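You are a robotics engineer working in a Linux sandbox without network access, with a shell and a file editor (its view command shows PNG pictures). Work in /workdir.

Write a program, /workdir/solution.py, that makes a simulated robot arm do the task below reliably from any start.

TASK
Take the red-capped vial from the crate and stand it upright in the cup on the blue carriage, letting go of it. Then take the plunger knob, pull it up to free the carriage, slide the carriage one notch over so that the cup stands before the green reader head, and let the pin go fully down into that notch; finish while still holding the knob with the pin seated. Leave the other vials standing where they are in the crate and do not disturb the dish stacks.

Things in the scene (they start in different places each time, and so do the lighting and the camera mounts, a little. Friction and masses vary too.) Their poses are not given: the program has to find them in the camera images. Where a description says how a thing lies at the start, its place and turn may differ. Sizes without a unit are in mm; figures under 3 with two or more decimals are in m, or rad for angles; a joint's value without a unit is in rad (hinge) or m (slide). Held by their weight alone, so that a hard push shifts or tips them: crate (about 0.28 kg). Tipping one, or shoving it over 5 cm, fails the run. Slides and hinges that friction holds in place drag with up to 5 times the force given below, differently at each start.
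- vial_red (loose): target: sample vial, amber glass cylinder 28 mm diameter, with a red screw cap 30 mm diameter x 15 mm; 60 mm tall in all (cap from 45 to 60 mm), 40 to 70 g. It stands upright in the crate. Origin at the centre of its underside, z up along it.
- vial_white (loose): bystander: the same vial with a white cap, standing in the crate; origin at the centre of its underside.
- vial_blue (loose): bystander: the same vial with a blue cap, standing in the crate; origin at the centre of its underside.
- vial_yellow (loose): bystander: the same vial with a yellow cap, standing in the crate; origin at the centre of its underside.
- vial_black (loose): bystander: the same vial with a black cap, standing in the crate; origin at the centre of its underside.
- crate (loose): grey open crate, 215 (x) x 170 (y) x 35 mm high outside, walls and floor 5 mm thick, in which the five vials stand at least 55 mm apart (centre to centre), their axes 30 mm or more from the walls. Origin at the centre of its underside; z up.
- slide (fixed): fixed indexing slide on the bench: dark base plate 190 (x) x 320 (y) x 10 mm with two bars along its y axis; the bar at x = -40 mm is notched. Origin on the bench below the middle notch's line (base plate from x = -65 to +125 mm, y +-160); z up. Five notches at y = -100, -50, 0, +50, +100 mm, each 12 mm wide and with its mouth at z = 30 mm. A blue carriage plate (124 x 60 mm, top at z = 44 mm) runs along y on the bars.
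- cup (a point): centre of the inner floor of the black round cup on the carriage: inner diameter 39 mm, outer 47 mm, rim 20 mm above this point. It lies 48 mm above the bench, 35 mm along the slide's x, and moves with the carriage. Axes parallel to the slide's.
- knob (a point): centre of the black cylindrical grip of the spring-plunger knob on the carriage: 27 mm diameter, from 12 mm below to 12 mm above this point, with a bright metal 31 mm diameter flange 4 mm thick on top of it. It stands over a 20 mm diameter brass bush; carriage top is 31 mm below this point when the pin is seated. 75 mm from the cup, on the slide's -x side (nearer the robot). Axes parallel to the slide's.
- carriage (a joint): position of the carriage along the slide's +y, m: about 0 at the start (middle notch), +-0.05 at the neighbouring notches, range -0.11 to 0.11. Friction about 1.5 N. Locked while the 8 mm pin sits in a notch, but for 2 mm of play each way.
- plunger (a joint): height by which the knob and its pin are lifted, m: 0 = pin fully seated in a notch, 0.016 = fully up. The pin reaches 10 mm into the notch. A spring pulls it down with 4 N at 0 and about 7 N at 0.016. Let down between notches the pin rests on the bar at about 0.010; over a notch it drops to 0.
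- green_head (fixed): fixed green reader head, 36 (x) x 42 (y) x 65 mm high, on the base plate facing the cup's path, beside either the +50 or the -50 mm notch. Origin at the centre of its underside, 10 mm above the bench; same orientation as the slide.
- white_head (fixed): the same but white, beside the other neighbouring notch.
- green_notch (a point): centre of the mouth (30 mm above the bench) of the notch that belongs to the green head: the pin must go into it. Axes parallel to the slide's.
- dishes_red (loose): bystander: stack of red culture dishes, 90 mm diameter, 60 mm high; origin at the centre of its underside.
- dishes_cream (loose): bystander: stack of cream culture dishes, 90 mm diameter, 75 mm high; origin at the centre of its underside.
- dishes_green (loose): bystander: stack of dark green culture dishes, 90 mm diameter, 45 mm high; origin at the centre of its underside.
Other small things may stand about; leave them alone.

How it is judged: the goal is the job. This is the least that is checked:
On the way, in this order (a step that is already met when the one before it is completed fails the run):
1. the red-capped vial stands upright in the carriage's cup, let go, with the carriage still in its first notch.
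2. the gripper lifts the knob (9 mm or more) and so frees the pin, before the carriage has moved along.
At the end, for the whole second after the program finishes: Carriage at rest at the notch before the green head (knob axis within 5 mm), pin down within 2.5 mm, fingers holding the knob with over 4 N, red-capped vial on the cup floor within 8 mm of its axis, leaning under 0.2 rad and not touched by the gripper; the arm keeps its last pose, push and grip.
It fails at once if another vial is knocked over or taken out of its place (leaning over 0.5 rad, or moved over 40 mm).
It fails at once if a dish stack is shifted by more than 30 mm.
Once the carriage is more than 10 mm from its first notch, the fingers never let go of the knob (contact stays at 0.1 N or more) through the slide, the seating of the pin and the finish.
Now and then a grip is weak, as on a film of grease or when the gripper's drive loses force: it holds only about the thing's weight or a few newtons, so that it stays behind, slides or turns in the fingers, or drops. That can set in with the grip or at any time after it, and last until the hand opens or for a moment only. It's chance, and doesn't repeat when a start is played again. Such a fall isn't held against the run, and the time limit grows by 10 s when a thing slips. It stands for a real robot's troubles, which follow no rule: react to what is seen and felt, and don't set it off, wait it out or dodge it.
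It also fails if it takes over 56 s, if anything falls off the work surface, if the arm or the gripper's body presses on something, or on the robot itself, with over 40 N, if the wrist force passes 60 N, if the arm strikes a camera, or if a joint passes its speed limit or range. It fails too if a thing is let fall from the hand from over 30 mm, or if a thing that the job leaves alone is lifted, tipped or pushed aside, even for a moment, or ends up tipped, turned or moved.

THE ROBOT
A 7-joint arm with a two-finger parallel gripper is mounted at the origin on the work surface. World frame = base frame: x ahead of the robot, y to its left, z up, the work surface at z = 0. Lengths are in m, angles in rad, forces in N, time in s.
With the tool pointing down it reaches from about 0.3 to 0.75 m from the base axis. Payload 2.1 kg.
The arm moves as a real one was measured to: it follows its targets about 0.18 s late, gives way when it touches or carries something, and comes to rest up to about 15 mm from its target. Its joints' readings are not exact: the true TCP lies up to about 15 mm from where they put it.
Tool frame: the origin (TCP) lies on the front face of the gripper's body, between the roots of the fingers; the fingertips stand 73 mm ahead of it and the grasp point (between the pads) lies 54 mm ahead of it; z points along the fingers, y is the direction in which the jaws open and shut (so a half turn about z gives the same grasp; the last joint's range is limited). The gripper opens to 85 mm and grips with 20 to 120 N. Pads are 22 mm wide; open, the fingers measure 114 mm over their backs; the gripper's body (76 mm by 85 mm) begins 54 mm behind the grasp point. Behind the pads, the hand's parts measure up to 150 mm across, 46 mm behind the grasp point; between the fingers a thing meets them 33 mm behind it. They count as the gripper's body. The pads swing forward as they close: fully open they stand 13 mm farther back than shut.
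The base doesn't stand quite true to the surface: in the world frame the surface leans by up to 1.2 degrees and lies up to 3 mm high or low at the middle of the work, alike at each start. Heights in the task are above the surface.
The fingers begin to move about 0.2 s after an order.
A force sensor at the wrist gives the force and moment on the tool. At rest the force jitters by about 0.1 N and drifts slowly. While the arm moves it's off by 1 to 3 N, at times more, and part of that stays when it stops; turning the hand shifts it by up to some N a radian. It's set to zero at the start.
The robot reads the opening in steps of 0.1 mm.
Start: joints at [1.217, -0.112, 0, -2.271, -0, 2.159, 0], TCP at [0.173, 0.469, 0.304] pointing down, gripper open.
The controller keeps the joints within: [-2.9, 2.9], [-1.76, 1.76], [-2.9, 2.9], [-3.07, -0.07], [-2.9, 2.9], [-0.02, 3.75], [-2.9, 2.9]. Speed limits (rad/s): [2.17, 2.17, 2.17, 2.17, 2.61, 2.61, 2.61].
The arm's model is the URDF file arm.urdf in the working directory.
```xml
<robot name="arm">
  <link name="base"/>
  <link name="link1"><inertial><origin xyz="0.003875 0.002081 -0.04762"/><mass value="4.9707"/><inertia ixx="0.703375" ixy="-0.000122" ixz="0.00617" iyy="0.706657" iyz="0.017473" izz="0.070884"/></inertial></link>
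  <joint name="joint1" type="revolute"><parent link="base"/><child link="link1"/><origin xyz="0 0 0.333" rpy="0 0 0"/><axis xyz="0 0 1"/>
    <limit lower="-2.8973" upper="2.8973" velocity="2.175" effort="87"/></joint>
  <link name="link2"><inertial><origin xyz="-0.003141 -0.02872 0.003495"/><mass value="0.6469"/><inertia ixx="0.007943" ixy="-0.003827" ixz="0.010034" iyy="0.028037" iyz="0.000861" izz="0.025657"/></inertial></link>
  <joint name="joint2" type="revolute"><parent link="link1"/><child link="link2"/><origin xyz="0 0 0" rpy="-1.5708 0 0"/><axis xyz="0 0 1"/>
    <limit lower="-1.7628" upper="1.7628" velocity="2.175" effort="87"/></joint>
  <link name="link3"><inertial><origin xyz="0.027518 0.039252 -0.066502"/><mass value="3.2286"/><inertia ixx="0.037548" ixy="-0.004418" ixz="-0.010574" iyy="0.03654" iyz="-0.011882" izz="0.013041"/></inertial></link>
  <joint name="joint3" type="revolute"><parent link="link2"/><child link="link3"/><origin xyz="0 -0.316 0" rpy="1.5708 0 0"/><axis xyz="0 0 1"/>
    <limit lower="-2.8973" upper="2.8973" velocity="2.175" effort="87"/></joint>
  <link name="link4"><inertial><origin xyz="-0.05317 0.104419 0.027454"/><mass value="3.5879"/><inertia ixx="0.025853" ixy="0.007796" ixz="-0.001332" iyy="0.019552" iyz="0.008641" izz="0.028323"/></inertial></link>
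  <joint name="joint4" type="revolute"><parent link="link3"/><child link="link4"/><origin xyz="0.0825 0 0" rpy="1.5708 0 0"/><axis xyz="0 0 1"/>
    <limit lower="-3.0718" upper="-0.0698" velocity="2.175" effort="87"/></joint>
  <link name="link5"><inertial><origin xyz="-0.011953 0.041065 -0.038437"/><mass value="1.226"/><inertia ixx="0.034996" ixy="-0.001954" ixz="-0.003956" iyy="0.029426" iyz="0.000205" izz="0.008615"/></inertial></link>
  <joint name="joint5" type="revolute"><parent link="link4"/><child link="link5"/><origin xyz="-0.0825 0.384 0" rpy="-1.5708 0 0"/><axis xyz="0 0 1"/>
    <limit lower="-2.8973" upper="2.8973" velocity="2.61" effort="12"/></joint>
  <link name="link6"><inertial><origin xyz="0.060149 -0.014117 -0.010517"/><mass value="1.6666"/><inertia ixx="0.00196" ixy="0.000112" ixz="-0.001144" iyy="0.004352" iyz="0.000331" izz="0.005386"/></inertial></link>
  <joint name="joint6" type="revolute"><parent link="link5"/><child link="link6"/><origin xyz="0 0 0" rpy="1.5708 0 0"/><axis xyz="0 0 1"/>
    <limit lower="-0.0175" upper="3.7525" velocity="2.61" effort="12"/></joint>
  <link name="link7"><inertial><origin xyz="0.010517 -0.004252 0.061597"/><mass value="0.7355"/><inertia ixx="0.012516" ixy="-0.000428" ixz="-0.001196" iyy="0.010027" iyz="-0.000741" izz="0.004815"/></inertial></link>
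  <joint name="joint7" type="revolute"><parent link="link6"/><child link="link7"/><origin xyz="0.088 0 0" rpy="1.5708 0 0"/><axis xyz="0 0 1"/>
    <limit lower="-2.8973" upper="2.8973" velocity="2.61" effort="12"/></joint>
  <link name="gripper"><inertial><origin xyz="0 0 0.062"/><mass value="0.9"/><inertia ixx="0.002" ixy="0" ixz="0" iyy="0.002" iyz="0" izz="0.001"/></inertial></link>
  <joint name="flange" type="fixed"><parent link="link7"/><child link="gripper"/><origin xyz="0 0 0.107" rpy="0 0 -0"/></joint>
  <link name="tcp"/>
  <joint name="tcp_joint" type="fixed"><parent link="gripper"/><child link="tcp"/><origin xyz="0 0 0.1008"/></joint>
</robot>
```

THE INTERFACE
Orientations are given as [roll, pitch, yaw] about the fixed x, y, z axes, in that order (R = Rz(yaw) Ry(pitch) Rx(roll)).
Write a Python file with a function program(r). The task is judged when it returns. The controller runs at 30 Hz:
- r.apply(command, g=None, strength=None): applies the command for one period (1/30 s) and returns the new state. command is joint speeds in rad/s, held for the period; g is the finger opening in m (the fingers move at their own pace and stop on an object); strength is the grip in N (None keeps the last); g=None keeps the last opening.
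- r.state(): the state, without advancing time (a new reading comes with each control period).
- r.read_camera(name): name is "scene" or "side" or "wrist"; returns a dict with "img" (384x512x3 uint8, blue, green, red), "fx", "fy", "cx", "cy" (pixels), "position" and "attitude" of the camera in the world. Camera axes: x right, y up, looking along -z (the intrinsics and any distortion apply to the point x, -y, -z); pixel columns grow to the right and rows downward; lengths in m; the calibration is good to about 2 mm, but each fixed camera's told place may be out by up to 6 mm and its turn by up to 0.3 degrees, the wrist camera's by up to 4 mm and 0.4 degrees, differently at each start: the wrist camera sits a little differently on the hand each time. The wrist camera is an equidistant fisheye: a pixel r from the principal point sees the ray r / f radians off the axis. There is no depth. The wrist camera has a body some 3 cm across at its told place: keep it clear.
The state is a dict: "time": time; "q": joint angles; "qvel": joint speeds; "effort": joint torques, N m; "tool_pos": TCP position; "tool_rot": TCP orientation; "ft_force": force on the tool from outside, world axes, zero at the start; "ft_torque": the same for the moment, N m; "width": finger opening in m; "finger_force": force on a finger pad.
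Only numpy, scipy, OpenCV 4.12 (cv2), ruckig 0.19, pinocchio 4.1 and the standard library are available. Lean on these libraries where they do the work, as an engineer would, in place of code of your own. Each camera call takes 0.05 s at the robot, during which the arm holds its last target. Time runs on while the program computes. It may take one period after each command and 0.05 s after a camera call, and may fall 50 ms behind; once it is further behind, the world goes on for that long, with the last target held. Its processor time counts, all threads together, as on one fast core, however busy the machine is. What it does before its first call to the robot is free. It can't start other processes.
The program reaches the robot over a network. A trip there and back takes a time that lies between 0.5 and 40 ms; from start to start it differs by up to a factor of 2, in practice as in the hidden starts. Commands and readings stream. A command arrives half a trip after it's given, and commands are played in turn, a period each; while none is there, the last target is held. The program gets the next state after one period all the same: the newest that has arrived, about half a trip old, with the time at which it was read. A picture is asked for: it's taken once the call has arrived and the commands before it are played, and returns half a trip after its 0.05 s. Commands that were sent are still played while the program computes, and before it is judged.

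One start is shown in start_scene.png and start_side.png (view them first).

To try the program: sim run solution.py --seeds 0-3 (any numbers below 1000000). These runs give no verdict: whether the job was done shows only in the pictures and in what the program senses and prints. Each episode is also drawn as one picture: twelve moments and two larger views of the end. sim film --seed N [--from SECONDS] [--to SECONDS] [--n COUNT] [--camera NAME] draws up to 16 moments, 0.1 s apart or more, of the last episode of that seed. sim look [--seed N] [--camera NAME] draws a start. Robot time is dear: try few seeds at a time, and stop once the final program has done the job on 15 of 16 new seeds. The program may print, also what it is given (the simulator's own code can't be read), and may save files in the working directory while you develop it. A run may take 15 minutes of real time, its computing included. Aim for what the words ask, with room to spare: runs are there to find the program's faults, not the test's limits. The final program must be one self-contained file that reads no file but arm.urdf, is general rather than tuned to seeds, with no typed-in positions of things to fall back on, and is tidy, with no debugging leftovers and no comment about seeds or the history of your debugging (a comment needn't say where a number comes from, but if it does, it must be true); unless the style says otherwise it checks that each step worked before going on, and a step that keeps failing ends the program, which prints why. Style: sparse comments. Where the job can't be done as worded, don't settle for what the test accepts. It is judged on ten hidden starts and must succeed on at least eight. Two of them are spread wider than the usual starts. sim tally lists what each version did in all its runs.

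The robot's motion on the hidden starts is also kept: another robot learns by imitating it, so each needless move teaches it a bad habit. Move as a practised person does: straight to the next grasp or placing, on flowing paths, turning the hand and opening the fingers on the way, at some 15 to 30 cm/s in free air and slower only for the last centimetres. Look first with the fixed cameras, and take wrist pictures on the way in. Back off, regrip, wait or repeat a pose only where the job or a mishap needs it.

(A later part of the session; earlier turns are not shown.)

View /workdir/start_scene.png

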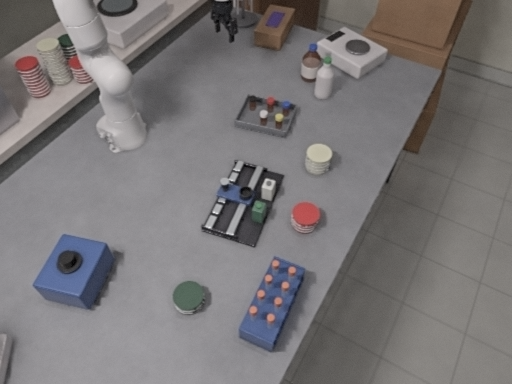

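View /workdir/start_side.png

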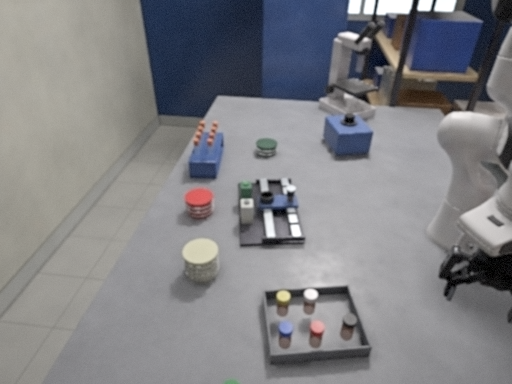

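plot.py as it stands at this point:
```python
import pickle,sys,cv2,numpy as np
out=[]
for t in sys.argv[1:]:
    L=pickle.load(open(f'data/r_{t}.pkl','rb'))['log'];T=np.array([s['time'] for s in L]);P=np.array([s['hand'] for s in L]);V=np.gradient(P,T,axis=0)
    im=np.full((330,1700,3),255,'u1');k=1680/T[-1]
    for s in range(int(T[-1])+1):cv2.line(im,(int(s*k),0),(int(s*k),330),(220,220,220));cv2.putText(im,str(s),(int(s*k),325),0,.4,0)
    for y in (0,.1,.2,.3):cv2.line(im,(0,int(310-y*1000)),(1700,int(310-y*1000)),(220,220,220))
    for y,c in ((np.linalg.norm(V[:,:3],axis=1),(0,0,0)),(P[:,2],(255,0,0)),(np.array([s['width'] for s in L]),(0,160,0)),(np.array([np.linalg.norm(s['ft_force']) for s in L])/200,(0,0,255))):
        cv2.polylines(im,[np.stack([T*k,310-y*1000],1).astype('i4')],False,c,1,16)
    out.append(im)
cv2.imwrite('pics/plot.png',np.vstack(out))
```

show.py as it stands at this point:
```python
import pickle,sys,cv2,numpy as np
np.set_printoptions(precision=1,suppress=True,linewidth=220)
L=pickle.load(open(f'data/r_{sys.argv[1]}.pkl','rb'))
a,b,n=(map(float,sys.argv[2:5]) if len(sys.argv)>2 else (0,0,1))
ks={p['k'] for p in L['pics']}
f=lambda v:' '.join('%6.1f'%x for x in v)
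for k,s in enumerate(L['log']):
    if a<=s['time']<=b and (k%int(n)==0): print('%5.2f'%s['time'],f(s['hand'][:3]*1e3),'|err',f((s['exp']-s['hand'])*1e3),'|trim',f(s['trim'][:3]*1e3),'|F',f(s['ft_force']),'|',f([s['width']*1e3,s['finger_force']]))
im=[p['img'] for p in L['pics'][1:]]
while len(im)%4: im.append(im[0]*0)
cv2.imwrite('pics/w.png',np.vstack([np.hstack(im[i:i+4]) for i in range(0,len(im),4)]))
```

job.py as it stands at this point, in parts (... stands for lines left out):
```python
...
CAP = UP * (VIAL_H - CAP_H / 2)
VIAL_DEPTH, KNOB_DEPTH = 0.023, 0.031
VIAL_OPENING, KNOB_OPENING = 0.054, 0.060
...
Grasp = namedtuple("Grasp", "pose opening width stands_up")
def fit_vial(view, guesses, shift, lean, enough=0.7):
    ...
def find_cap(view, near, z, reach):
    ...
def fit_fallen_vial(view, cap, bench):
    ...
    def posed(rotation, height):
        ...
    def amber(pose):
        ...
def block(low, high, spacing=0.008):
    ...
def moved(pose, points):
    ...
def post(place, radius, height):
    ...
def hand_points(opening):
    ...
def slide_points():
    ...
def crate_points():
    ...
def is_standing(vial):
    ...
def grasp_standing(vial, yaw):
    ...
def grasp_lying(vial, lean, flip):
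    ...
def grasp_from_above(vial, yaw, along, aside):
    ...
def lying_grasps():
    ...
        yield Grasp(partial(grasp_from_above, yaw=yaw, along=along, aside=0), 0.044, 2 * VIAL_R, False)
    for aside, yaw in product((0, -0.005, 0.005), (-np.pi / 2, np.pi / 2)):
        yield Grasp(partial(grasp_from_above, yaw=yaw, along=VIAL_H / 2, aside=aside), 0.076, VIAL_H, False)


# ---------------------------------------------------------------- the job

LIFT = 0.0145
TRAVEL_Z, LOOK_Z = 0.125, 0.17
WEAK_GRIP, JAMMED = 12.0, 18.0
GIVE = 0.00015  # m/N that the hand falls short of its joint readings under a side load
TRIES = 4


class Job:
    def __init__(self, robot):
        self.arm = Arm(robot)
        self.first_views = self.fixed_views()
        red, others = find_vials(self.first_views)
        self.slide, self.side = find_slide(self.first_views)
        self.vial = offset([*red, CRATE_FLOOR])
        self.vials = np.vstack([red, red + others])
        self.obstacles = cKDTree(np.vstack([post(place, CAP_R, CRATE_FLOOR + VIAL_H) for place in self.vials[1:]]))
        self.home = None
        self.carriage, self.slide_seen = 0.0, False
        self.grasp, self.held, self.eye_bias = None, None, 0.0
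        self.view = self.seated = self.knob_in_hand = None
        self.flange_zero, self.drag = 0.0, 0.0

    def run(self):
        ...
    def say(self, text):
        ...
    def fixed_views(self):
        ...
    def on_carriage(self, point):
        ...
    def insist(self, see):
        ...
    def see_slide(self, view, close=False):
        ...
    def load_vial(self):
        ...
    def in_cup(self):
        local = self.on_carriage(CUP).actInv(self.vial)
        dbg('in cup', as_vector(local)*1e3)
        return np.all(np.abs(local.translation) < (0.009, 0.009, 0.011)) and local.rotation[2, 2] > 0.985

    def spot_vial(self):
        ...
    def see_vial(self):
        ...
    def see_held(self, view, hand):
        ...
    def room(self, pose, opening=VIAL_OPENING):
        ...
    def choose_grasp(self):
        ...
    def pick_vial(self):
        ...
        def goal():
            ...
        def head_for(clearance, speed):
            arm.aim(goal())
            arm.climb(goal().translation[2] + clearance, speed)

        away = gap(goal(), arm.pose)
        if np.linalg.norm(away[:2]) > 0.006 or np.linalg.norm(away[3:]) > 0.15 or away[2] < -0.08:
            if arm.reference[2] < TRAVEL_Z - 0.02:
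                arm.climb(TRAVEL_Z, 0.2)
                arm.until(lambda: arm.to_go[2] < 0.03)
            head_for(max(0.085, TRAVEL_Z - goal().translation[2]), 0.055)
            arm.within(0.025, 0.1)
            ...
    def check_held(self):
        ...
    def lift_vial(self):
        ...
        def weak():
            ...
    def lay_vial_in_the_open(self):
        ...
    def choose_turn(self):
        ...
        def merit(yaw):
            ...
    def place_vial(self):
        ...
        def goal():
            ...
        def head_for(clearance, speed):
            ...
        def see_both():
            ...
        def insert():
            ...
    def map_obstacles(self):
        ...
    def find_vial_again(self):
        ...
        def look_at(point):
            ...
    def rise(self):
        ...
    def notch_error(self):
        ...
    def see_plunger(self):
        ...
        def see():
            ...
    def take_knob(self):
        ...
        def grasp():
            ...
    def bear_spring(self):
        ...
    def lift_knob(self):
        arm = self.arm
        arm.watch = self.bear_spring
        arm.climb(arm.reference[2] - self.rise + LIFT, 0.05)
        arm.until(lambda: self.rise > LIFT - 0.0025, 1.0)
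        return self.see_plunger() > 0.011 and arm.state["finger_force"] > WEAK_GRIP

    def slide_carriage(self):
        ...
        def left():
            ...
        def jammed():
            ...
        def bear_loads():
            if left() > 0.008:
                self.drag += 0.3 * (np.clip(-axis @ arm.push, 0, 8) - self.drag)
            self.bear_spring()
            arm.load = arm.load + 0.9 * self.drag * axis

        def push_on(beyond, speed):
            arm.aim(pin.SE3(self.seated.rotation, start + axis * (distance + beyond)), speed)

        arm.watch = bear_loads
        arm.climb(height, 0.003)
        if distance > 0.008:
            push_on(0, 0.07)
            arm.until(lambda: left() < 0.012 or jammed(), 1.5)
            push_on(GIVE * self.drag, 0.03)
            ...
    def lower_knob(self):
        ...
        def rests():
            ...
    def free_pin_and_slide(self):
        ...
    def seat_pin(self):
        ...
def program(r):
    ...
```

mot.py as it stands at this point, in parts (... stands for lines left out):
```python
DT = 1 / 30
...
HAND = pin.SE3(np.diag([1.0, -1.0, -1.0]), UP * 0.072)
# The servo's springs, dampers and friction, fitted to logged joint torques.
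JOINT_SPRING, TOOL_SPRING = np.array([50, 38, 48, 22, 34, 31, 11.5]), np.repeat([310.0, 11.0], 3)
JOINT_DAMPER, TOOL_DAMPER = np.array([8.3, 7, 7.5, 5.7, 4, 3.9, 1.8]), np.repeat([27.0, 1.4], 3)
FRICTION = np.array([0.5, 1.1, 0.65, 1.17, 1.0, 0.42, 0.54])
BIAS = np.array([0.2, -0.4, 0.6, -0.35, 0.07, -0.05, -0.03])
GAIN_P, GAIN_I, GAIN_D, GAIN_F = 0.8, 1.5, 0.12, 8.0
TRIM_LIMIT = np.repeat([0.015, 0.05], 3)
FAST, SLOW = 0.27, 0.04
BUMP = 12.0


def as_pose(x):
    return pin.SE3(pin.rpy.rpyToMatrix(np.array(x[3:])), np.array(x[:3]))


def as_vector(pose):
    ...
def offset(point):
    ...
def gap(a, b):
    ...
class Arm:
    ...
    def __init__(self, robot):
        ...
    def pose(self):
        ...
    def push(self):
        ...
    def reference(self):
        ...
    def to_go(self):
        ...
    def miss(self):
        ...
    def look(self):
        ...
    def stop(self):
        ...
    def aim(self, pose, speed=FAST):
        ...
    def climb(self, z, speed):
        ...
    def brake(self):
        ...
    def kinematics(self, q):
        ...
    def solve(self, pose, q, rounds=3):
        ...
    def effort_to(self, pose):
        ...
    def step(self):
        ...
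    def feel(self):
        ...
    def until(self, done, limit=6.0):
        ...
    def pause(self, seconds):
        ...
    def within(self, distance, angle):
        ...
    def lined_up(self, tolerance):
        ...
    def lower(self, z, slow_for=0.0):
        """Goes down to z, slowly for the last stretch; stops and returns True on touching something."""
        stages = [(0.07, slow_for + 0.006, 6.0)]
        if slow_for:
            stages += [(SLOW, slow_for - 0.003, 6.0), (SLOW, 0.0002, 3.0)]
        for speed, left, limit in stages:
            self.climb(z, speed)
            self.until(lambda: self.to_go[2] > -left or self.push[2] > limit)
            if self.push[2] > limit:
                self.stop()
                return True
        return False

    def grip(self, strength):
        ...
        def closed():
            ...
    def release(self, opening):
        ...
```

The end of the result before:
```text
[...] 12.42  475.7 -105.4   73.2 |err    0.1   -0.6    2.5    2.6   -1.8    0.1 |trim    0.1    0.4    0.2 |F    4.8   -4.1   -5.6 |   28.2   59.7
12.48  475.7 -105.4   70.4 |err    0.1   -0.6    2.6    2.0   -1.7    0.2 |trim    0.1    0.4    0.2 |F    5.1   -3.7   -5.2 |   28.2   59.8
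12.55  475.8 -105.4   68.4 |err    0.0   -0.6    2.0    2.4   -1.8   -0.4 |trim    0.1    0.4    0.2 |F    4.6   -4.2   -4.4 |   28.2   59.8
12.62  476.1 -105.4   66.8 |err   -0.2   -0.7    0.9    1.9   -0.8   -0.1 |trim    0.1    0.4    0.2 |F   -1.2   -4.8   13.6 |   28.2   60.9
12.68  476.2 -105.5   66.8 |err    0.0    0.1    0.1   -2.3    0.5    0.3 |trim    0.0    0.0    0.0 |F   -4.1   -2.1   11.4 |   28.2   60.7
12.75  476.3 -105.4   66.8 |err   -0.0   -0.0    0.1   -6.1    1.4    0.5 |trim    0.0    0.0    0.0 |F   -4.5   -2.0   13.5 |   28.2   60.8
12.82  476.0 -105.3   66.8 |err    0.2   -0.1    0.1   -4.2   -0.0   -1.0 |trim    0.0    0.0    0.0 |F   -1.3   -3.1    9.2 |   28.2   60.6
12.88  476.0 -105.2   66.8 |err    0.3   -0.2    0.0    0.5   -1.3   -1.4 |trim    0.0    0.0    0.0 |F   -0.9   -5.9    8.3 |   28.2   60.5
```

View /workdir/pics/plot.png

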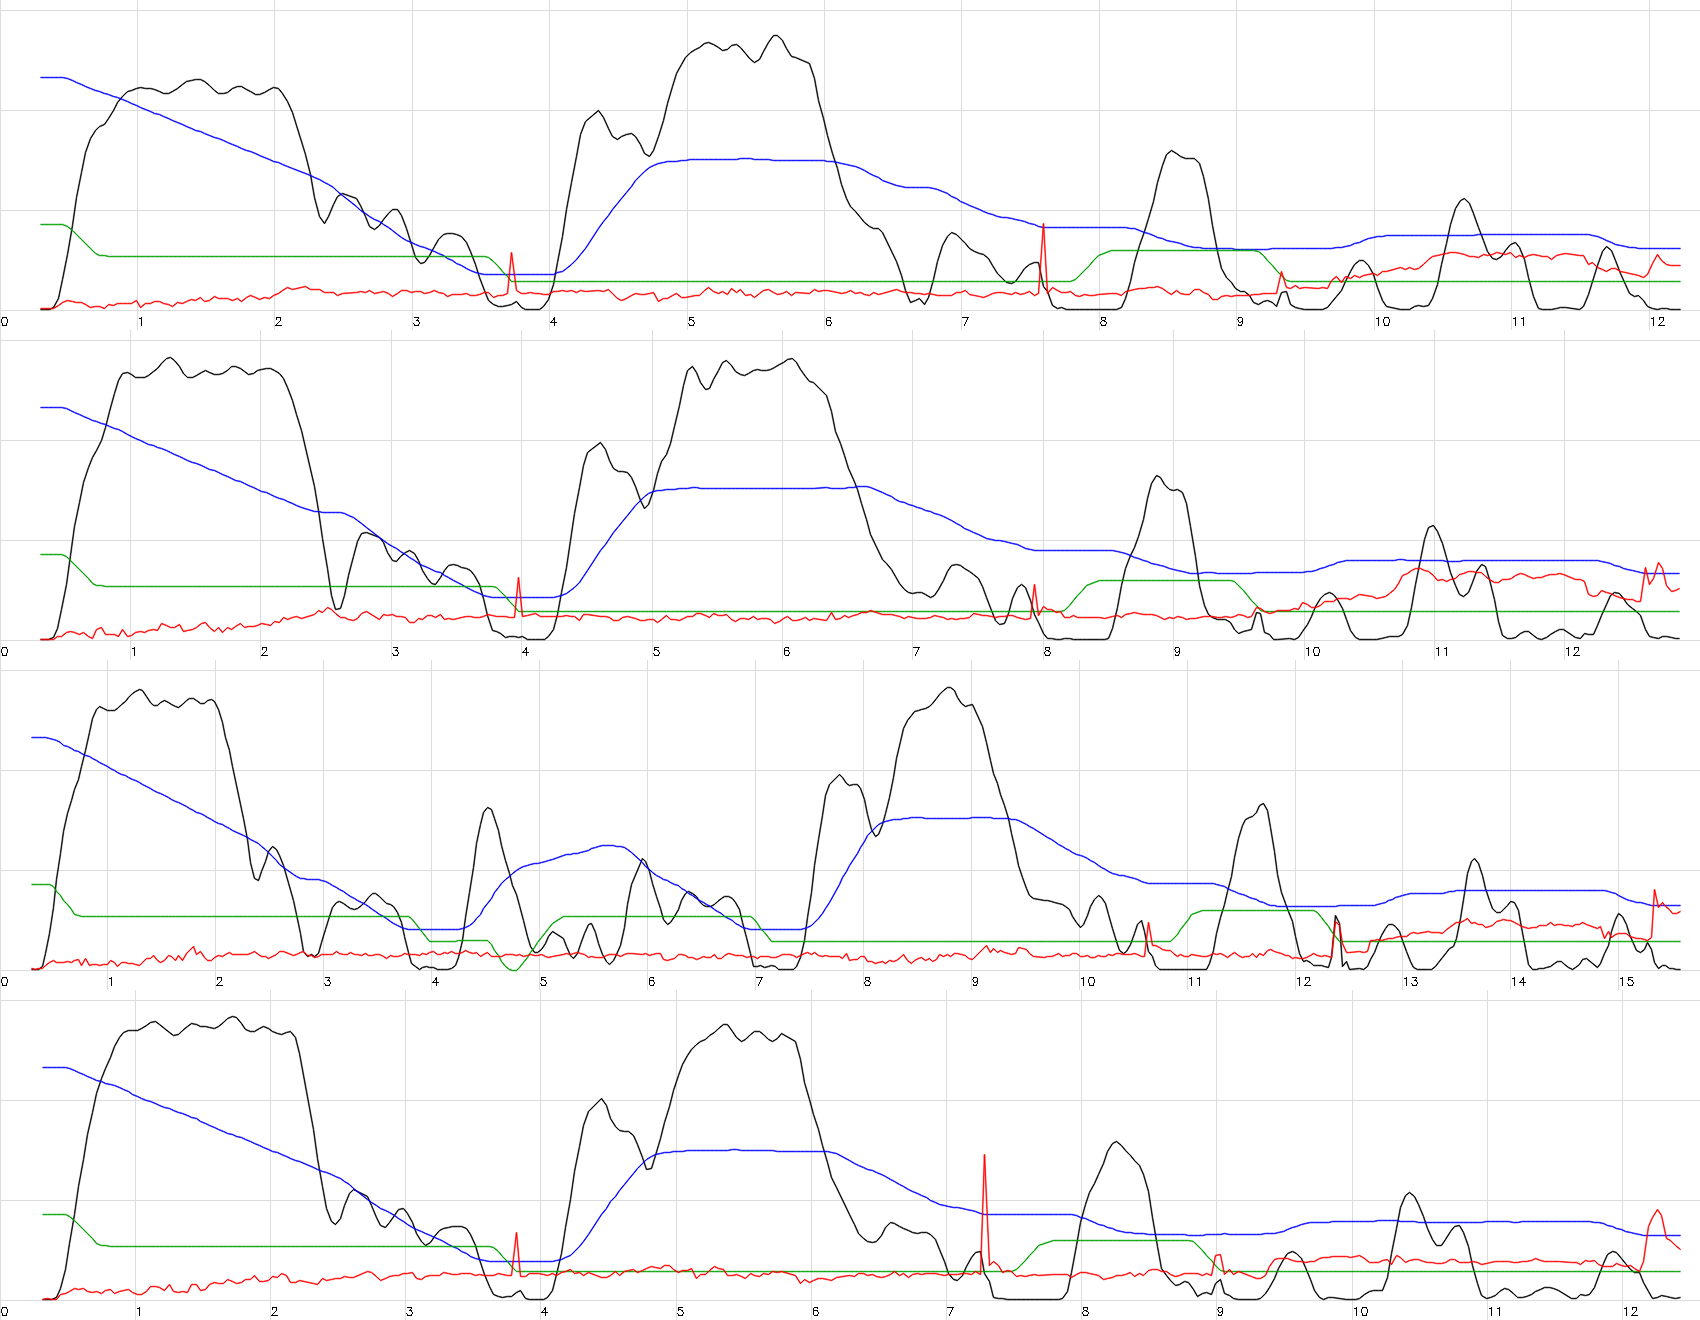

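```bash
cd /workdir; cat > ed.py <<'E'
def sub(s,a,b):
    assert a in s,a
    return s.replace(a,b)
def cut(s,a,b,new):
    i=s.index(a);j=s.index(b,i);return s[:i]+new+s[j:]
E
python3 - <<'E'
from ed import *
s=open('job.py').read()
s=sub(s,"LIFT = 0.0145","LIFT = 0.015")
s=sub(s,"self.see_plunger() > 0.011","self.see_plunger() > 0.0105")
s=sub(s,"self.flange_zero, self.drag = 0.0, 0.0","self.flange_zero, self.drag = 0.0, 3.0")
s=sub(s,"0.9 * self.drag * axis","self.drag * axis")
s=sub(s,"push_on(GIVE * self.drag, 0.03)","push_on(GIVE * self.drag + 0.001, 0.03)")
s=sub(s,"            head_for(max(0.085, TRAVEL_Z - goal().translation[2]), 0.055)\n",'''            clearance = max(0.085, TRAVEL_Z - goal().translation[2])
            head_for(clearance, max(0.03, abs(away[2] + clearance) / (np.linalg.norm(away[:2]) / FAST + 0.6)))
''')
s=sub(s,"        dbg('in cup', as_vector(local)*1e3)\n","")
open('job.py','w').write(s)
s=open('mot.py').read()
s=sub(s,"0.27, 0.04\n","0.27, 0.03\n")
s=sub(s,"[(0.07, slow_for + 0.006, 6.0)]","[(0.055 if slow_for else 0.07, slow_for + 0.006, 6.0)]")
open('mot.py','w').write(s)
E
. mk.sh; mk 22 70; sim run devdrop.py --seeds 4-9 | grep -vE "slide \[|held \[|plunger"
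```

```text
seed 4: ran (20.67 s, 0.4 s of it while the program computed)
  peaks (forces smoothed over 0.04 s; joint_speed as a share of its limit): {'wrist_N': 12.21, 'joint_speed': 0.67}
  printed:
       2.50 vial [470.1 319.4  47.8] [-14.3   4.5 999.9] 0.91
       3.97 grip 0.028665 [-1.  -0.1 -1.4]
       4.43 vial [469.5 322.6  77.7] [-10.2  13.2 999.9] 0.85
       5.10 FORCED DROP [489.  245.3 153.7]
      5.6 s  the vial slipped out of the fingers
       6.73 cap [0.5 0.1 0. ]
       7.07 cap [0.5 0.1 0. ]
       7.40 cap [0.5 0.1 0. ]
       7.40 vial [545.1  77.9   9.4] [-154.4  -31.8  987.5] 0.73
       7.40 vial [538.2  72.2  44.9] [-159.3    4.6  987.2] 0.71
       7.40 vial [546.3  73.9   8.3] [  87.9 -995.9   19.7] 0.73
       7.40 vial [546.4  74.    8.2] [  88.2 -995.9   18.5] 0.73
       7.40 vial [546.3  73.9   8.3] [  86.3 -996.1   20.1] 0.73
       7.40 vial [546.3  73.9   8.3] [  86.2 -996.1   19.9] 0.73
       7.40 vial [546.5  74.1   7.8] [  91.8 -995.7   14.5] 0.74
       7.40 vial [546.5  74.1   7.8] [  92.3 -995.6   13.2] 0.74
      7.4 s  vial found lying
       7.40 [(np.float64(4.3), 0.054, {'lean': 0.4, 'flip': 0}), (np.float64(4.3), 0.054, {'lean': 0.4, 'flip': 3.141592653589793}), (np.float64(2.7), 0.044, {'lean': 0.6, 'flip': 0}), (np.float64(2.7), 0.044, {'lean': 0.6, 'flip': 3.141592653589793}), (np.float64(4.7), 0.044, {'lean': 0.4, 'flip': 0}), (np.float64(4.7), 0.044, {'lean': 0.4, 'flip': 3.141592653589793}), (20.0, 0.044, {'yaw': 0, 'along': 0.03, 'aside': 0}), (20.0, 0.044, {'yaw': 3.141592653589793, 'along': 0.03, 'aside': 0}), (np.float64(15.0), 0.044, {'yaw': 0, 'along': 0.045, 'aside': 0}), (np.float64(15.0), 0.044, {'yaw': 3.141592653589793, 'along': 0.045, 'aside': 0}), (20.0, 0.044, {'yaw': 0, 'along': 0.014, 'aside': 0}), (20.0, 0.044, {'yaw': 3.141592653589793, 'along': 0.014, 'aside': 0}), (np.float64(4.2), 0.076, {'yaw': 1.5707963267948966, 'along': 0.03, 'aside': 0}), (np.float64(4.5), 0.076, {'yaw': 1.5707963267948966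, 'along': 0.03, 'aside': 0.005})]
       9.38 vial [548.7  74.2   8.7] [  90.8 -995.9   -2.7] 0.87
       13.28 grip 0.026565000000000002 [-2.  -0.7  0.9]
       13.74 vial [554.1  76.9  46.5] [ 105.8 -991.2   79.6] 0.95
       18.84 cap [0.4 0.  0. ]
       19.18 cap [0.4 0.  0. ]
       19.18 vial [366.3  36.5   4.6] [-39.7 -25.5 998.9] 0.54
       19.18 vial [361.3  40.1  38.9] [-112.2 -119.5  986.5] 0.54
       19.18 vial [365.5  33.5  11.3] [  96.9 -984.1  149. ] 0.83
       19.18 vial [365.5  33.5  11.4] [  97.6 -983.9  150. ] 0.82
       19.18 vial [365.3  33.4  11.2] [  92.  -984.6  148.9] 0.81
       19.18 vial [365.3  33.5  11.1] [  91.6 -985.6  142. ] 0.83
       19.18 vial [365.6  33.4  11.4] [ 102.9 -982.7  154.1] 0.82
       19.18 vial [365.6  33.5  11.6] [ 102.7 -982.8  153.3] 0.82
     19.2 s  vial found lying
       19.18 []
    Stopped: there is no room for the fingers round the fallen vial
    log 2725
seed 5: ran (9.39 s, 0.16 s of it while the program computed)
  peaks (forces smoothed over 0.04 s; joint_speed as a share of its limit): {'wrist_N': 2.66, 'joint_speed': 0.21}
  printed:
       2.51 vial [488.4 283.8  47. ] [ -8.4  16.6 999.8] 0.96
       3.84 grip 0.028665 [ 0.2  0.7 -1.2]
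       4.31 vial [487.9 287.3  79.9] [-11.4  21.7 999.7] 0.98
       4.97 FORCED DROP [520.7 210.3 150.9]
      5.5 s  the vial slipped out of the fingers
       6.54 cap [0.5 0.1 0. ]
       7.61 cap [0.5 0.1 0. ]
       7.94 cap [0.5 0.1 0. ]
       7.94 vial [489.7 146.7  34. ] [-87.8  42.7 995.2] 0.67
       7.94 vial [487.4 145.4  50.1] [-49.   17.8 998.6] 0.66
       7.94 vial [492.4 146.7   0.5] [-988.6  -79.3 -128. ] 0.72
       7.94 vial [492.4 146.7   0.7] [-988.6  -79.3 -128.2] 0.73
       7.94 vial [492.5 146.8   0.4] [-988.7  -77.9 -128.1] 0.72
       7.94 vial [492.4 146.8   0.6] [-988.6  -77.9 -128.5] 0.72
       7.94 vial [492.5 146.5   0.2] [-988.1  -86.8 -127.1] 0.67
       7.94 vial [492.4 146.7   0.7] [-988.5  -80.4 -127.9] 0.73
      7.9 s  vial found lying
       7.94 []
    Stopped: there is no room for the fingers round the fallen vial
    log 5126
seed 6: ran (9.95 s, 0.17 s of it while the program computed)
  peaks (forces smoothed over 0.04 s; joint_speed as a share of its limit): {'wrist_N': 2.84, 'joint_speed': 0.24}
  printed:
       2.94 vial [597.8 254.9  54.8] [-14.3  24.7 999.6] 0.93
       4.24 grip 0.028560000000000002 [-1.1  0.4 -1.3]
       4.71 vial [596.7 259.3  86.3] [ -8.3  31.6 999.5] 0.8
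       5.17 FORCED DROP [589.8 226.6 152.4]
      5.7 s  the vial slipped out of the fingers
       6.79 cap [0.6 0.3 0. ]
       8.19 cap [0.6 0.3 0. ]
       8.52 cap [0.6 0.3 0. ]
       8.52 vial [574.3 270.8  18.7] [-97.4 -87.5 991.4] 0.69
       8.52 vial [571.2 269.2  43. ] [-89.6  -9.4 995.9] 0.69
       8.52 vial [575.7 271.4  12.5] [-199.9 -977.8  -62.2] 0.72
       8.52 vial [575.7 271.4  12.6] [-200.  -977.9  -61.2] 0.72
       8.52 vial [575.5 271.2  13.2] [-203.8 -977.6  -52.3] 0.67
       8.52 vial [575.5 271.3  13. ] [-203.2 -977.5  -56.4] 0.67
       8.52 vial [575.8 271.4  12.4] [-196.4 -978.3  -65.4] 0.72
       8.52 vial [575.7 271.3  13. ] [-198.2 -978.4  -57.9] 0.71
      8.5 s  vial found lying
       8.52 []
    Stopped: there is no room for the fingers round the fallen vial
    log 0313
seed 7: ran (15.37 s, 0.15 s of it while the program computed)
  peaks (forces smoothed over 0.04 s; joint_speed as a share of its limit): {'wrist_N': 16.9, 'joint_speed': 0.36}
  printed:
       2.84 vial [561.6 262.4  51.8] [ -8.6  11.1 999.9] 0.94
       4.17 grip 0.028560000000000002 [-1.   0.2 -1.6]
       4.63 vial [560.5 264.6  82.6] [-10.4   5.2 999.9] 0.98
       6.50 FORCED DROP [598.1 -50.2 134.2]
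       6.53 vial [591.9 -46.4 153.8] [ -2.8  19.4 999.8] 0.95
      7.0 s  the vial slipped out of the fingers
      7.3 s  the hand met something
       8.48 cap [ 0.6 -0.   0. ]
       8.82 cap [ 0.6 -0.   0. ]
       8.82 vial [598.4 -48.5  95. ] [-119.1  -47.6  991.7] 0.89
       8.82 vial [598.4 -48.5  95.2] [-119.4  -47.5  991.7] 0.89
       8.82 vial [601.5 -47.9  91.2] [-824.6 -340.3  451.9] 0.46
       8.82 vial [601.3 -47.9  92. ] [-825.4 -350.7  442.5] 0.47
       8.82 vial [601.8 -47.7  89.8] [-857.8 -210.   469.1] 0.45
       8.82 vial [601.2 -48.3  93.3] [-870.3 -224.9  438.2] 0.44
       8.82 vial [601.4 -47.3  90.3] [-780.4 -420.6  462.7] 0.5
       8.82 vial [601.2 -47.4  91.4] [-789.  -420.8  447.7] 0.48
      8.8 s  vial found standing
      8.8 s  vial stands in the cup
       11.45 grip 0.02835 [-0.7 -3.4 -1.8] [-1.6  4.2  3.7]
     14.0 s  pin seated, carriage -49.0 mm from the middle notch, knob held with 61 N
    log 3297
seed 8: ran (22.37 s, 0.2 s of it while the program computed)
  peaks (forces smoothed over 0.04 s; joint_speed as a share of its limit): {'wrist_N': 20.69, 'joint_speed': 0.28}
  printed:
       2.92 vial [513.8 159.5  50.7] [ -7.1  15.1 999.9] 0.97
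       4.18 grip 0.028665 [ 0.3  0.6 -1. ]
       4.65 vial [514.1 159.6  84.4] [-13.4  15.  999.8] 0.93
       6.48 vial [ 540.9 -164.4  161.1] [   2.5    6.7 1000. ] 0.88
       6.58 FORCED DROP [ 542.8 -175.6  132.6]
      7.1 s  the vial slipped out of the fingers
      7.3 s  the hand met something
       8.47 cap [ 0.6 -0.2  0. ]
       8.82 cap [ 0.6 -0.2  0. ]
       9.15 cap [ 0.6 -0.2  0. ]
       9.15 vial [ 546.  -173.4  106.7] [-116.6  -61.9  991.2] 0.98
       9.15 vial [ 546.  -173.4  106.9] [-116.5  -62.4  991.2] 0.98
       9.15 vial [ 551.4 -171.2   96.2] [-873.9 -251.4  416. ] 0.44
       9.15 vial [ 551.4 -171.2   96.3] [-873.8 -252.3  415.6] 0.44
       9.15 vial [ 551.  -171.8   96.5] [-880.3  -47.8  472. ] 0.39
       9.15 vial [ 551.  -171.8   96.9] [-885.1  -47.5  462.9] 0.39
       9.15 vial [ 552.1 -169.9   92.2] [-799.4 -408.6  440.4] 0.46
       9.15 vial [ 551.9 -170.    92.8] [-797.5 -409.7  442.8] 0.45
      9.2 s  vial found standing
       9.77 vial [ 546.1 -172.4  104. ] [-167.8  -41.1  985. ] 0.78
       11.13 grip 0.028455 [-0.7  0.1 -1.1]
       11.60 vial [ 548.8 -172.9  130.8] [  4.3  22.3 999.7] 0.89
       12.27 vial [ 545.5 -171.2  196.6] [  6.6  17.9 999.8] 0.85
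       14.20 touch [ 0.5  0.4 -1.5]
       14.60 vial [ 544.  -174.4  101.5] [-10.9   8.7 999.9] 0.82
     14.6 s  vial stands in the cup
       17.87 grip 0.02835 [ 0.1 -0.8 -1.3] [-4.4  3.3  6.4]
     21.0 s  pin seated, carriage +50.1 mm from the middle notch, knob held with 61 N
    log 9896
seed 9: ran (40.81 s, 0.33 s of it while the program computed)
  peaks (forces smoothed over 0.04 s; joint_speed as a share of its limit): {'wrist_N': 9.92, 'joint_speed': 0.72}
  printed:
       2.47 vial [473.4 308.   49.7] [ -3.6  14.7 999.9] 0.93
       3.77 grip 0.028665 [ 0.3  0.9 -1.1]
       4.23 vial [472.7 311.7  82.1] [ -3.4  17.6 999.8] 0.92
       5.67 FORCED DROP [546.1  34.3 151.3]
      6.2 s  the vial slipped out of the fingers
       7.28 cap [0.6 0.  0. ]
       8.58 cap [0.6 0.  0. ]
       8.92 cap [0.6 0.  0. ]
       8.92 vial [565.8  54.1   7.1] [-86.3 -52.1 994.9] 0.61
       8.92 vial [564.8  48.6   6.9] [-77.5  18.  996.8] 0.72
       8.92 vial [565.6  49.5   6.4] [-102.4 -992.2  -70.7] 0.75
       8.92 vial [565.6  49.5   6.5] [-102.7 -992.2  -70.8] 0.76
       8.92 vial [565.5  49.5   6.5] [-105.8 -991.9  -70.8] 0.76
       8.92 vial [565.5  49.4   6.6] [-105.8 -991.9  -70.3] 0.76
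       8.92 vial [565.6  49.5   6.4] [-100.2 -992.4  -71.1] 0.73
       8.92 vial [565.6  49.5   6.5] [-100.5 -992.4  -71.1] 0.74
      8.9 s  vial found lying
       8.92 [(np.float64(3.7), 0.054, {'lean': 0.8, 'flip': 0}), (np.float64(3.7), 0.054, {'lean': 0.8, 'flip': 3.141592653589793}), (np.float64(10.1), 0.054, {'lean': 0.6, 'flip': 0}), (np.float64(10.1), 0.054, {'lean': 0.6, 'flip': 3.141592653589793}), (20.0, 0.054, {'lean': 0.4, 'flip': 0}), (20.0, 0.054, {'lean': 0.4, 'flip': 3.141592653589793}), (np.float64(3.7), 0.044, {'lean': 0.8, 'flip': 0}), (np.float64(3.7), 0.044, {'lean': 0.8, 'flip': 3.141592653589793}), (np.float64(10.1), 0.044, {'lean': 0.6, 'flip': 0}), (np.float64(10.1), 0.044, {'lean': 0.6, 'flip': 3.141592653589793}), (20.0, 0.044, {'lean': 0.4, 'flip': 0}), (20.0, 0.044, {'lean': 0.4, 'flip': 3.141592653589793}), (20.0, 0.044, {'yaw': 0, 'along': 0.03, 'aside': 0}), (20.0, 0.044, {'yaw': 3.141592653589793, 'along': 0.03, 'aside': 0}), (20.0, 0.044, {'yaw': 0, 'along': 0.045, 'aside': 0}), (20.0, 0.044, {'yaw': 3.141592653589793, 'along': 0.045, 'aside': 0}), (20.0, 0.044, {'yaw': 0, 'along': 0.014, 'aside': 0}), (20.0, 0.044, {'yaw': 3.141592653589793, 'along': 0.014, 'aside': 0}), (np.float64(16.1), 0.076, {'yaw': 1.5707963267948966, 'along': 0.03, 'aside': 0}), (np.float64(17.1), 0.076, {'yaw': 1.5707963267948966, 'along': 0.03, 'aside': -0.005}), (np.float64(15.8), 0.076, {'yaw': 1.5707963267948966, 'along': 0.03, 'aside': 0.005})]
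       11.39 vial [565.4  46.3   8.5] [-118.1 -992.5  -31.5] 0.89
       15.69 grip 0.028665 [-2.7  0.5 -0.2]
     19.2 s  weak grip: the vial is set down again
       21.66 cap [0.6 0.  0. ]
       21.99 cap [0.6 0.  0. ]
       21.99 vial [574.5  49.8   4.2] [-95.8  25.3 995.1] 0.55
       21.99 vial [568.9  52.9  64.8] [-84.1 -16.4 996.3] 0.46
       21.99 vial [573.   47.   16.6] [-126.2 -985.6  112.9] 0.94
       21.99 vial [572.9  47.   16.8] [-128.5 -985.3  112.6] 0.94
       21.99 vial [572.9  47.   16.5] [-128.6 -985.1  114.1] 0.94
       21.99 vial [572.8  47.   16.8] [-131.  -984.9  112.9] 0.94
       21.99 vial [573.   47.   16.6] [-125.3 -985.6  113.3] 0.94
       21.99 vial [572.9  47.   16.8] [-126.8 -985.6  112. ] 0.94
     22.0 s  vial found lying
       21.99 [(np.float64(5.9), 0.054, {'lean': 0.8, 'flip': 0}), (np.float64(19.0), 0.054, {'lean': 0.6, 'flip': 0}), (np.float64(19.0), 0.054, {'lean': 0.6, 'flip': 3.141592653589793}), (20.0, 0.054, {'lean': 0.4, 'flip': 0}), (20.0, 0.054, {'lean': 0.4, 'flip': 3.141592653589793}), (np.float64(5.9), 0.044, {'lean': 0.8, 'flip': 0}), (np.float64(18.8), 0.044, {'lean': 0.6, 'flip': 0}), (np.float64(18.8), 0.044, {'lean': 0.6, 'flip': 3.141592653589793}), (20.0, 0.044, {'lean': 0.4, 'flip': 0}), (20.0, 0.044, {'lean': 0.4, 'flip': 3.141592653589793}), (20.0, 0.044, {'yaw': 0, 'along': 0.03, 'aside': 0}), (20.0, 0.044, {'yaw': 3.141592653589793, 'along': 0.03, 'aside': 0}), (20.0, 0.044, {'yaw': 0, 'along': 0.045, 'aside': 0}), (20.0, 0.044, {'yaw': 3.141592653589793, 'along': 0.045, 'aside': 0}), (20.0, 0.044, {'yaw': 0, 'along': 0.014, 'aside': 0}), (20.0, 0.044, {'yaw': 3.141592653589793, 'along': 0.014, 'aside': 0}), (20.0, 0.076, {'yaw': 1.5707963267948966, 'along': 0.03, 'aside': 0}), (20.0, 0.076, {'yaw': 1.5707963267948966, 'along': 0.03, 'aside': -0.005}), (20.0, 0.076, {'yaw': 1.5707963267948966, 'along': 0.03, 'aside': 0.005})]
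       23.53 vial [570.8  46.   13.4] [-125.4 -991.7   30. ] 0.76
       26.63 grip 0.028455 [-2.8  0.3 -0.2]
       27.10 vial [578.   47.8  43.6] [ -49.1 -998.8    4.5] 0.8
       30.39 vial [ 604.5 -171.7  163.7] [-33.   14.5 999.3] 0.68
       30.39 vial [ 604.5 -171.7  163.7] [-32.1  14.  999.4] 0.72
       31.72 touch [-0.9 -1.3  0.5]
       32.12 vial [ 610.9 -179.9  104.9] [  6.8  14.9 999.9] 0.51
       32.12 vial [ 611.1 -181.5  104.1] [ 13.6 -40.2 999.1] 0.51
     32.1 s  vial stands in the cup
       36.81 grip 0.02835 [ 1.  -1.7 -0.9] [ 0.7 -0.   1.2]
     39.4 s  pin seated, carriage +50.2 mm from the middle notch, knob held with 60 N
    log 5773
seed 4 drawn, picture: /workdir/pics/film_32_4.png
seed 5 drawn, picture: /workdir/pics/film_32_5.png
seed 6 drawn, picture: /workdir/pics/film_32_6.png
seed 7 drawn, picture: /workdir/pics/film_32_7.png
seed 8 drawn, picture: /workdir/pics/film_32_8.png
seed 9 drawn, picture: /workdir/pics/film_32_9.png
6 run
```

```bash
cd /workdir; cat > t6.py <<'E'
import pickle,sys,cv2,numpy as np
im=[]
for a in sys.argv[1:]:
    t,i=a.split(':');im.append(pickle.load(open(f'data/r_{t}.pkl','rb'))['pics'][int(i)]['img'])
while len(im)%3: im.append(im[0]*0)
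cv2.imwrite('pics/w.png',np.vstack([np.hstack(im[i:i+3]) for i in range(0,len(im),3)]))
E
python3 t6.py 2725:8 2725:-1 5126:-1 0313:-1 9896:10 5773:8; python3 plot.py 2725 5773; python3 show.py 2725 9.3 13.3 4 2>&1; python3 show.py 5773 15 19.3 5; python3 t6.py 2725:8 2725:-1 5126:-1 0313:-1 9896:10 5773:8
```

View /workdir/pics/w.png

```text
 9.31  544.4   89.3  109.9 |err   -0.1    1.0    0.3    1.3    0.5   -5.3 |trim    1.0    0.4    1.0 |F    4.6    4.4    0.7 |   44.0    0.0
 9.51  543.9   93.1   87.9 |err    0.5   -1.3    0.4    3.8   -1.5    0.5 |trim    1.0    0.4    1.0 |F    4.4    4.5   -0.2 |   44.0    0.0
 9.64  544.7   92.8   75.5 |err    0.4   -0.2   -0.7    2.6   -0.3    1.6 |trim    1.0    0.3    1.0 |F    4.8    4.5    0.7 |   44.0    0.0
 9.78  544.7   92.9   64.6 |err    1.2    0.4   -0.7    2.7   -1.8    2.6 |trim    1.1    0.3    0.9 |F    4.3    4.2   -0.3 |   44.0    0.0
 9.91  545.0   93.0   60.7 |err    1.8    1.0   -0.8    2.3    1.2    2.3 |trim    1.4    0.4    0.8 |F    4.2    4.4   -0.3 |   44.0    0.0
10.04  545.3   93.8   60.7 |err    1.6    0.3   -0.9    1.6    0.2    2.3 |trim    1.7    0.6    0.7 |F    3.9    4.5    0.0 |   44.0    0.0
10.18  544.9   93.6   59.8 |err    2.0    0.4   -0.0    3.1    0.8    2.3 |trim    2.0    0.6    0.5 |F    4.2    4.3    0.0 |   44.0    0.0
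10.31  545.2   93.7   60.0 |err    1.6    0.3   -0.2    2.6    0.9    1.8 |trim    2.4    0.7    0.5 |F    4.4    4.5    0.0 |   44.0    0.0
10.44  545.4   93.8   60.1 |err    1.5    0.3   -0.3    2.3    0.8    1.8 |trim    2.7    0.8    0.5 |F    4.1    4.5    0.2 |   44.0    0.0
10.57  545.4   93.8   60.1 |err    1.5    0.3   -0.3    2.3    0.8    1.7 |trim    3.0    0.9    0.4 |F    4.1    4.6    0.2 |   44.0    0.0
10.71  545.4   93.8   60.1 |err    1.5    0.3   -0.3    2.3    0.8    1.6 |trim    3.3    0.9    0.4 |F    4.3    4.5    0.1 |   44.0    0.0
10.84  545.4   93.8   60.0 |err    1.5    0.3   -0.2    2.3    0.7    1.4 |trim    3.6    1.0    0.3 |F    4.2    4.2    0.3 |   44.0    0.0
10.97  545.6   94.6   56.5 |err    1.3   -0.5    0.4    1.1   -1.9   -0.0 |trim    3.9    1.0    0.3 |F    4.6    4.9    0.6 |   44.0    0.0
11.11  545.8   93.7   48.9 |err    1.0    0.4    1.1    1.4    0.2    0.7 |trim    4.0    1.0    0.4 |F    4.1    4.4   -0.8 |   44.0    0.0
11.24  546.3   93.4   46.8 |err    0.5    0.7   -0.3    0.5    1.1    2.2 |trim    4.2    1.1    0.5 |F    4.1    4.5    0.3 |   44.0    0.0
11.38  546.0   94.7   44.8 |err    0.8   -0.7   -0.6    0.6   -2.0    0.3 |trim    4.3    1.1    0.4 |F    3.6    5.1    0.4 |   44.0    0.0
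11.51  546.0   93.5   39.5 |err    0.9    0.6    0.7    0.4    0.2    1.0 |trim    4.4    1.0    0.4 |F    4.7    4.6   -0.5 |   44.0    0.0
11.64  546.1   94.2   35.9 |err    0.7   -0.1    0.3    1.3   -0.3    1.2 |trim    4.6    1.2    0.5 |F    4.7    4.5   -0.4 |   44.0    0.0
11.78  546.4   94.4   32.3 |err    0.4   -0.3   -0.2   -0.3   -1.1   -0.2 |trim    4.7    1.1    0.5 |F    4.5    4.6   -0.2 |   44.0    0.0
11.91  546.0   93.5   27.9 |err    0.9    0.6    0.2    1.1    0.1    2.1 |trim    4.8    1.1    0.5 |F    3.8    4.1    0.2 |   44.0    0.0
12.04  546.5   94.4   24.3 |err    0.3   -0.3   -0.1   -0.2   -1.1   -0.7 |trim    4.9    1.1    0.5 |F    4.4    4.4   -0.1 |   44.0    0.0
12.18  546.2   93.8   20.2 |err    0.7    0.3   -0.0    0.8    0.2    2.0 |trim    5.0    1.1    0.5 |F    4.1    4.6    0.4 |   44.0    0.0
12.31  546.2   94.1   16.1 |err    0.6   -0.1    0.1   -0.0   -1.1   -0.9 |trim    5.1    1.1    0.5 |F    4.0    4.4   -0.1 |   44.0    0.0
12.44  546.5   93.9   12.4 |err    0.3    0.2   -0.2    0.8    0.2    1.8 |trim    5.2    1.2    0.5 |F    4.1    4.4    0.1 |   44.0    0.0
12.57  546.4   94.3    8.1 |err    0.5   -0.2    0.1   -0.3   -1.0   -0.9 |trim    5.3    1.2    0.5 |F    4.5    4.8    0.0 |   44.0    0.0
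12.71  546.2   93.6    4.2 |err    0.7    0.5   -0.1    1.1    0.4    2.0 |trim    5.4    1.2    0.5 |F    4.1    4.4   -0.1 |   44.0    0.0
12.84  547.2   94.6    0.7 |err   -0.3   -0.5   -0.5   -1.3   -1.2   -1.0 |trim    5.4    1.2    0.5 |F   -1.8    4.3   19.1 |   44.0   10.7
12.97  547.3   94.7    1.1 |err   -0.2   -0.1   -0.4   -0.4   -1.3    0.9 |trim    5.4    1.2    0.4 |F    4.7    4.3    0.9 |   44.0    0.1
13.11  548.4   95.3    2.9 |err   -1.2   -0.8    0.1   -3.6   -2.8    0.4 |trim    5.3    1.1    0.4 |F    4.3    4.7   -0.6 |   38.1    0.0
13.24  549.4   95.3    4.9 |err   -2.2   -0.7    0.8   -6.2   -1.9   -3.4 |trim    5.0    1.0    0.5 |F    4.2    4.4   -0.8 |   26.6   42.6
15.09  566.9   55.5    7.0 |err   -0.5   -0.4   -0.7   -0.2   -1.7    0.3 |trim    6.3   -0.6    1.6 |F   -4.8    0.8   -0.3 |   54.0    0.0
15.26  566.5   55.3    2.9 |err   -0.3    0.1   -0.1   -1.4   -0.7   -0.6 |trim    6.3   -0.7    1.5 |F  -10.8    0.6    6.1 |   54.0    2.8
15.43  567.1   55.4    3.9 |err   -0.9   -0.0   -0.5   -3.8   -2.5   -2.1 |trim    6.2   -0.7    1.4 |F   -5.3    0.7   -0.9 |   54.0    0.0
15.59  568.8   54.7    7.6 |err   -2.6    0.7   -0.1   -7.3   -2.5   -1.7 |trim    5.8   -0.6    1.3 |F   -5.1    0.2    0.6 |   33.3    0.1
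15.76  568.9   54.9    7.9 |err   -2.7    0.5   -0.2   -7.8   -2.5   -2.7 |trim    5.1   -0.5    1.3 |F   -5.2   -0.0   -0.1 |   28.7   39.2
15.93  569.0   54.4    9.1 |err   -2.7    1.0    0.2   -6.2   -0.3   -1.5 |trim    4.5   -0.3    1.2 |F   -5.2    0.6   -1.7 |   29.4   13.2
16.09  570.1   52.8   24.0 |err   -3.9    2.6    0.4   -8.6    7.2   -0.7 |trim    4.1   -0.2    1.3 |F   -5.2    0.7   -1.7 |   28.4   42.3
16.26  569.9   53.8   53.1 |err   -3.7    1.6    0.5   -7.4    5.9   -1.3 |trim    4.0   -0.1    1.3 |F   -4.7    0.4   -0.5 |   28.4   42.3
16.43  570.0   54.2   78.0 |err   -3.8    1.2    2.0   -7.1    3.7   -1.1 |trim    3.7    0.0    1.4 |F   -5.7    0.9    0.9 |   28.4   42.3
16.59  569.6   54.7   86.5 |err   -3.4    0.7    2.8   -6.5    2.1   -1.4 |trim    3.2    0.2    1.8 |F   -5.1    0.2   -0.4 |   28.4   42.3
16.76  567.0   54.5   84.7 |err   -0.8    0.9    0.3   -0.4    2.1    3.0 |trim    2.6    0.3    2.3 |F   -5.8   -0.1   -1.1 |   28.4   42.3
16.93  566.1   55.0   81.6 |err    0.1    0.4   -1.2   -0.5    0.6    0.5 |trim    2.5    0.5    2.1 |F   -5.2    0.1   -0.7 |   28.4   42.3
17.09  563.6   55.8   73.5 |err    2.6   -0.4    1.9    7.3    2.2    1.1 |trim    2.8    0.5    2.1 |F   -5.5    0.1   -1.4 |   28.4   42.3
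17.26  564.9   56.1   70.5 |err    1.3   -0.7   -0.1    3.8   -0.3    0.9 |trim    3.2    0.4    2.4 |F   -5.0    0.4   -0.7 |   28.4   42.3
17.43  564.1   55.9   64.8 |err    2.1   -0.6    0.6    5.1    0.5    1.2 |trim    3.6    0.3    2.4 |F   -5.5   -0.1   -0.8 |   28.4   42.3
17.59  564.7   55.9   59.9 |err    1.6   -0.5    0.4    4.7    1.1   -0.4 |trim    4.0    0.1    2.6 |F   -5.1    0.2   -0.7 |   28.4   42.3
17.76  564.8   55.9   55.1 |err    1.4   -0.5    0.3    2.6   -0.2    0.6 |trim    4.3    0.0    2.6 |F   -5.1    0.0   -0.5 |   28.4   42.3
17.93  564.9   55.9   50.2 |err    1.3   -0.5    0.1    4.3    0.2    0.8 |trim    4.7   -0.1    2.7 |F   -5.4    0.3   -0.8 |   28.4   42.3
18.09  564.9   55.6   45.1 |err    1.3   -0.2    0.3    2.9    0.6   -0.0 |trim    4.9   -0.2    2.7 |F   -5.3    0.3   -0.9 |   28.4   42.3
18.26  565.4   55.8   40.4 |err    0.8   -0.4   -0.0    1.7   -0.4    0.4 |trim    5.2   -0.3    2.8 |F   -5.3    0.2   -0.2 |   28.4   42.3
18.43  565.1   55.7   35.4 |err    1.1   -0.3    0.0    3.6    0.1    0.9 |trim    5.4   -0.3    2.7 |F   -5.4   -0.2   -0.7 |   28.4   42.3
18.59  565.3   55.4   30.3 |err    0.9   -0.0    0.1    1.3    0.6    0.0 |trim    5.6   -0.4    2.8 |F   -5.0    0.6   -0.4 |   28.4   42.3
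18.76  565.7   55.9   25.6 |err    0.5   -0.5   -0.3    1.7   -0.8    0.4 |trim    5.8   -0.4    2.8 |F   -5.2    0.4   -0.8 |   28.4   42.3
18.93  565.1   55.3   20.2 |err    1.1    0.1    0.2    2.6    0.9    0.7 |trim    5.9   -0.5    2.8 |F   -5.3    0.7   -0.6 |   28.4   42.3
19.09  566.0   55.7   15.8 |err    0.2   -0.3   -0.4    0.7   -0.8   -0.2 |trim    6.1   -0.5    2.7 |F   -5.1    0.1    0.5 |   28.4   42.4
19.26  566.9   55.9   13.8 |err   -0.6   -0.3    0.2   -2.4   -2.6   -0.4 |trim    6.1   -0.5    2.7 |F   -5.5   -0.1    3.1 |   28.4   42.6
```

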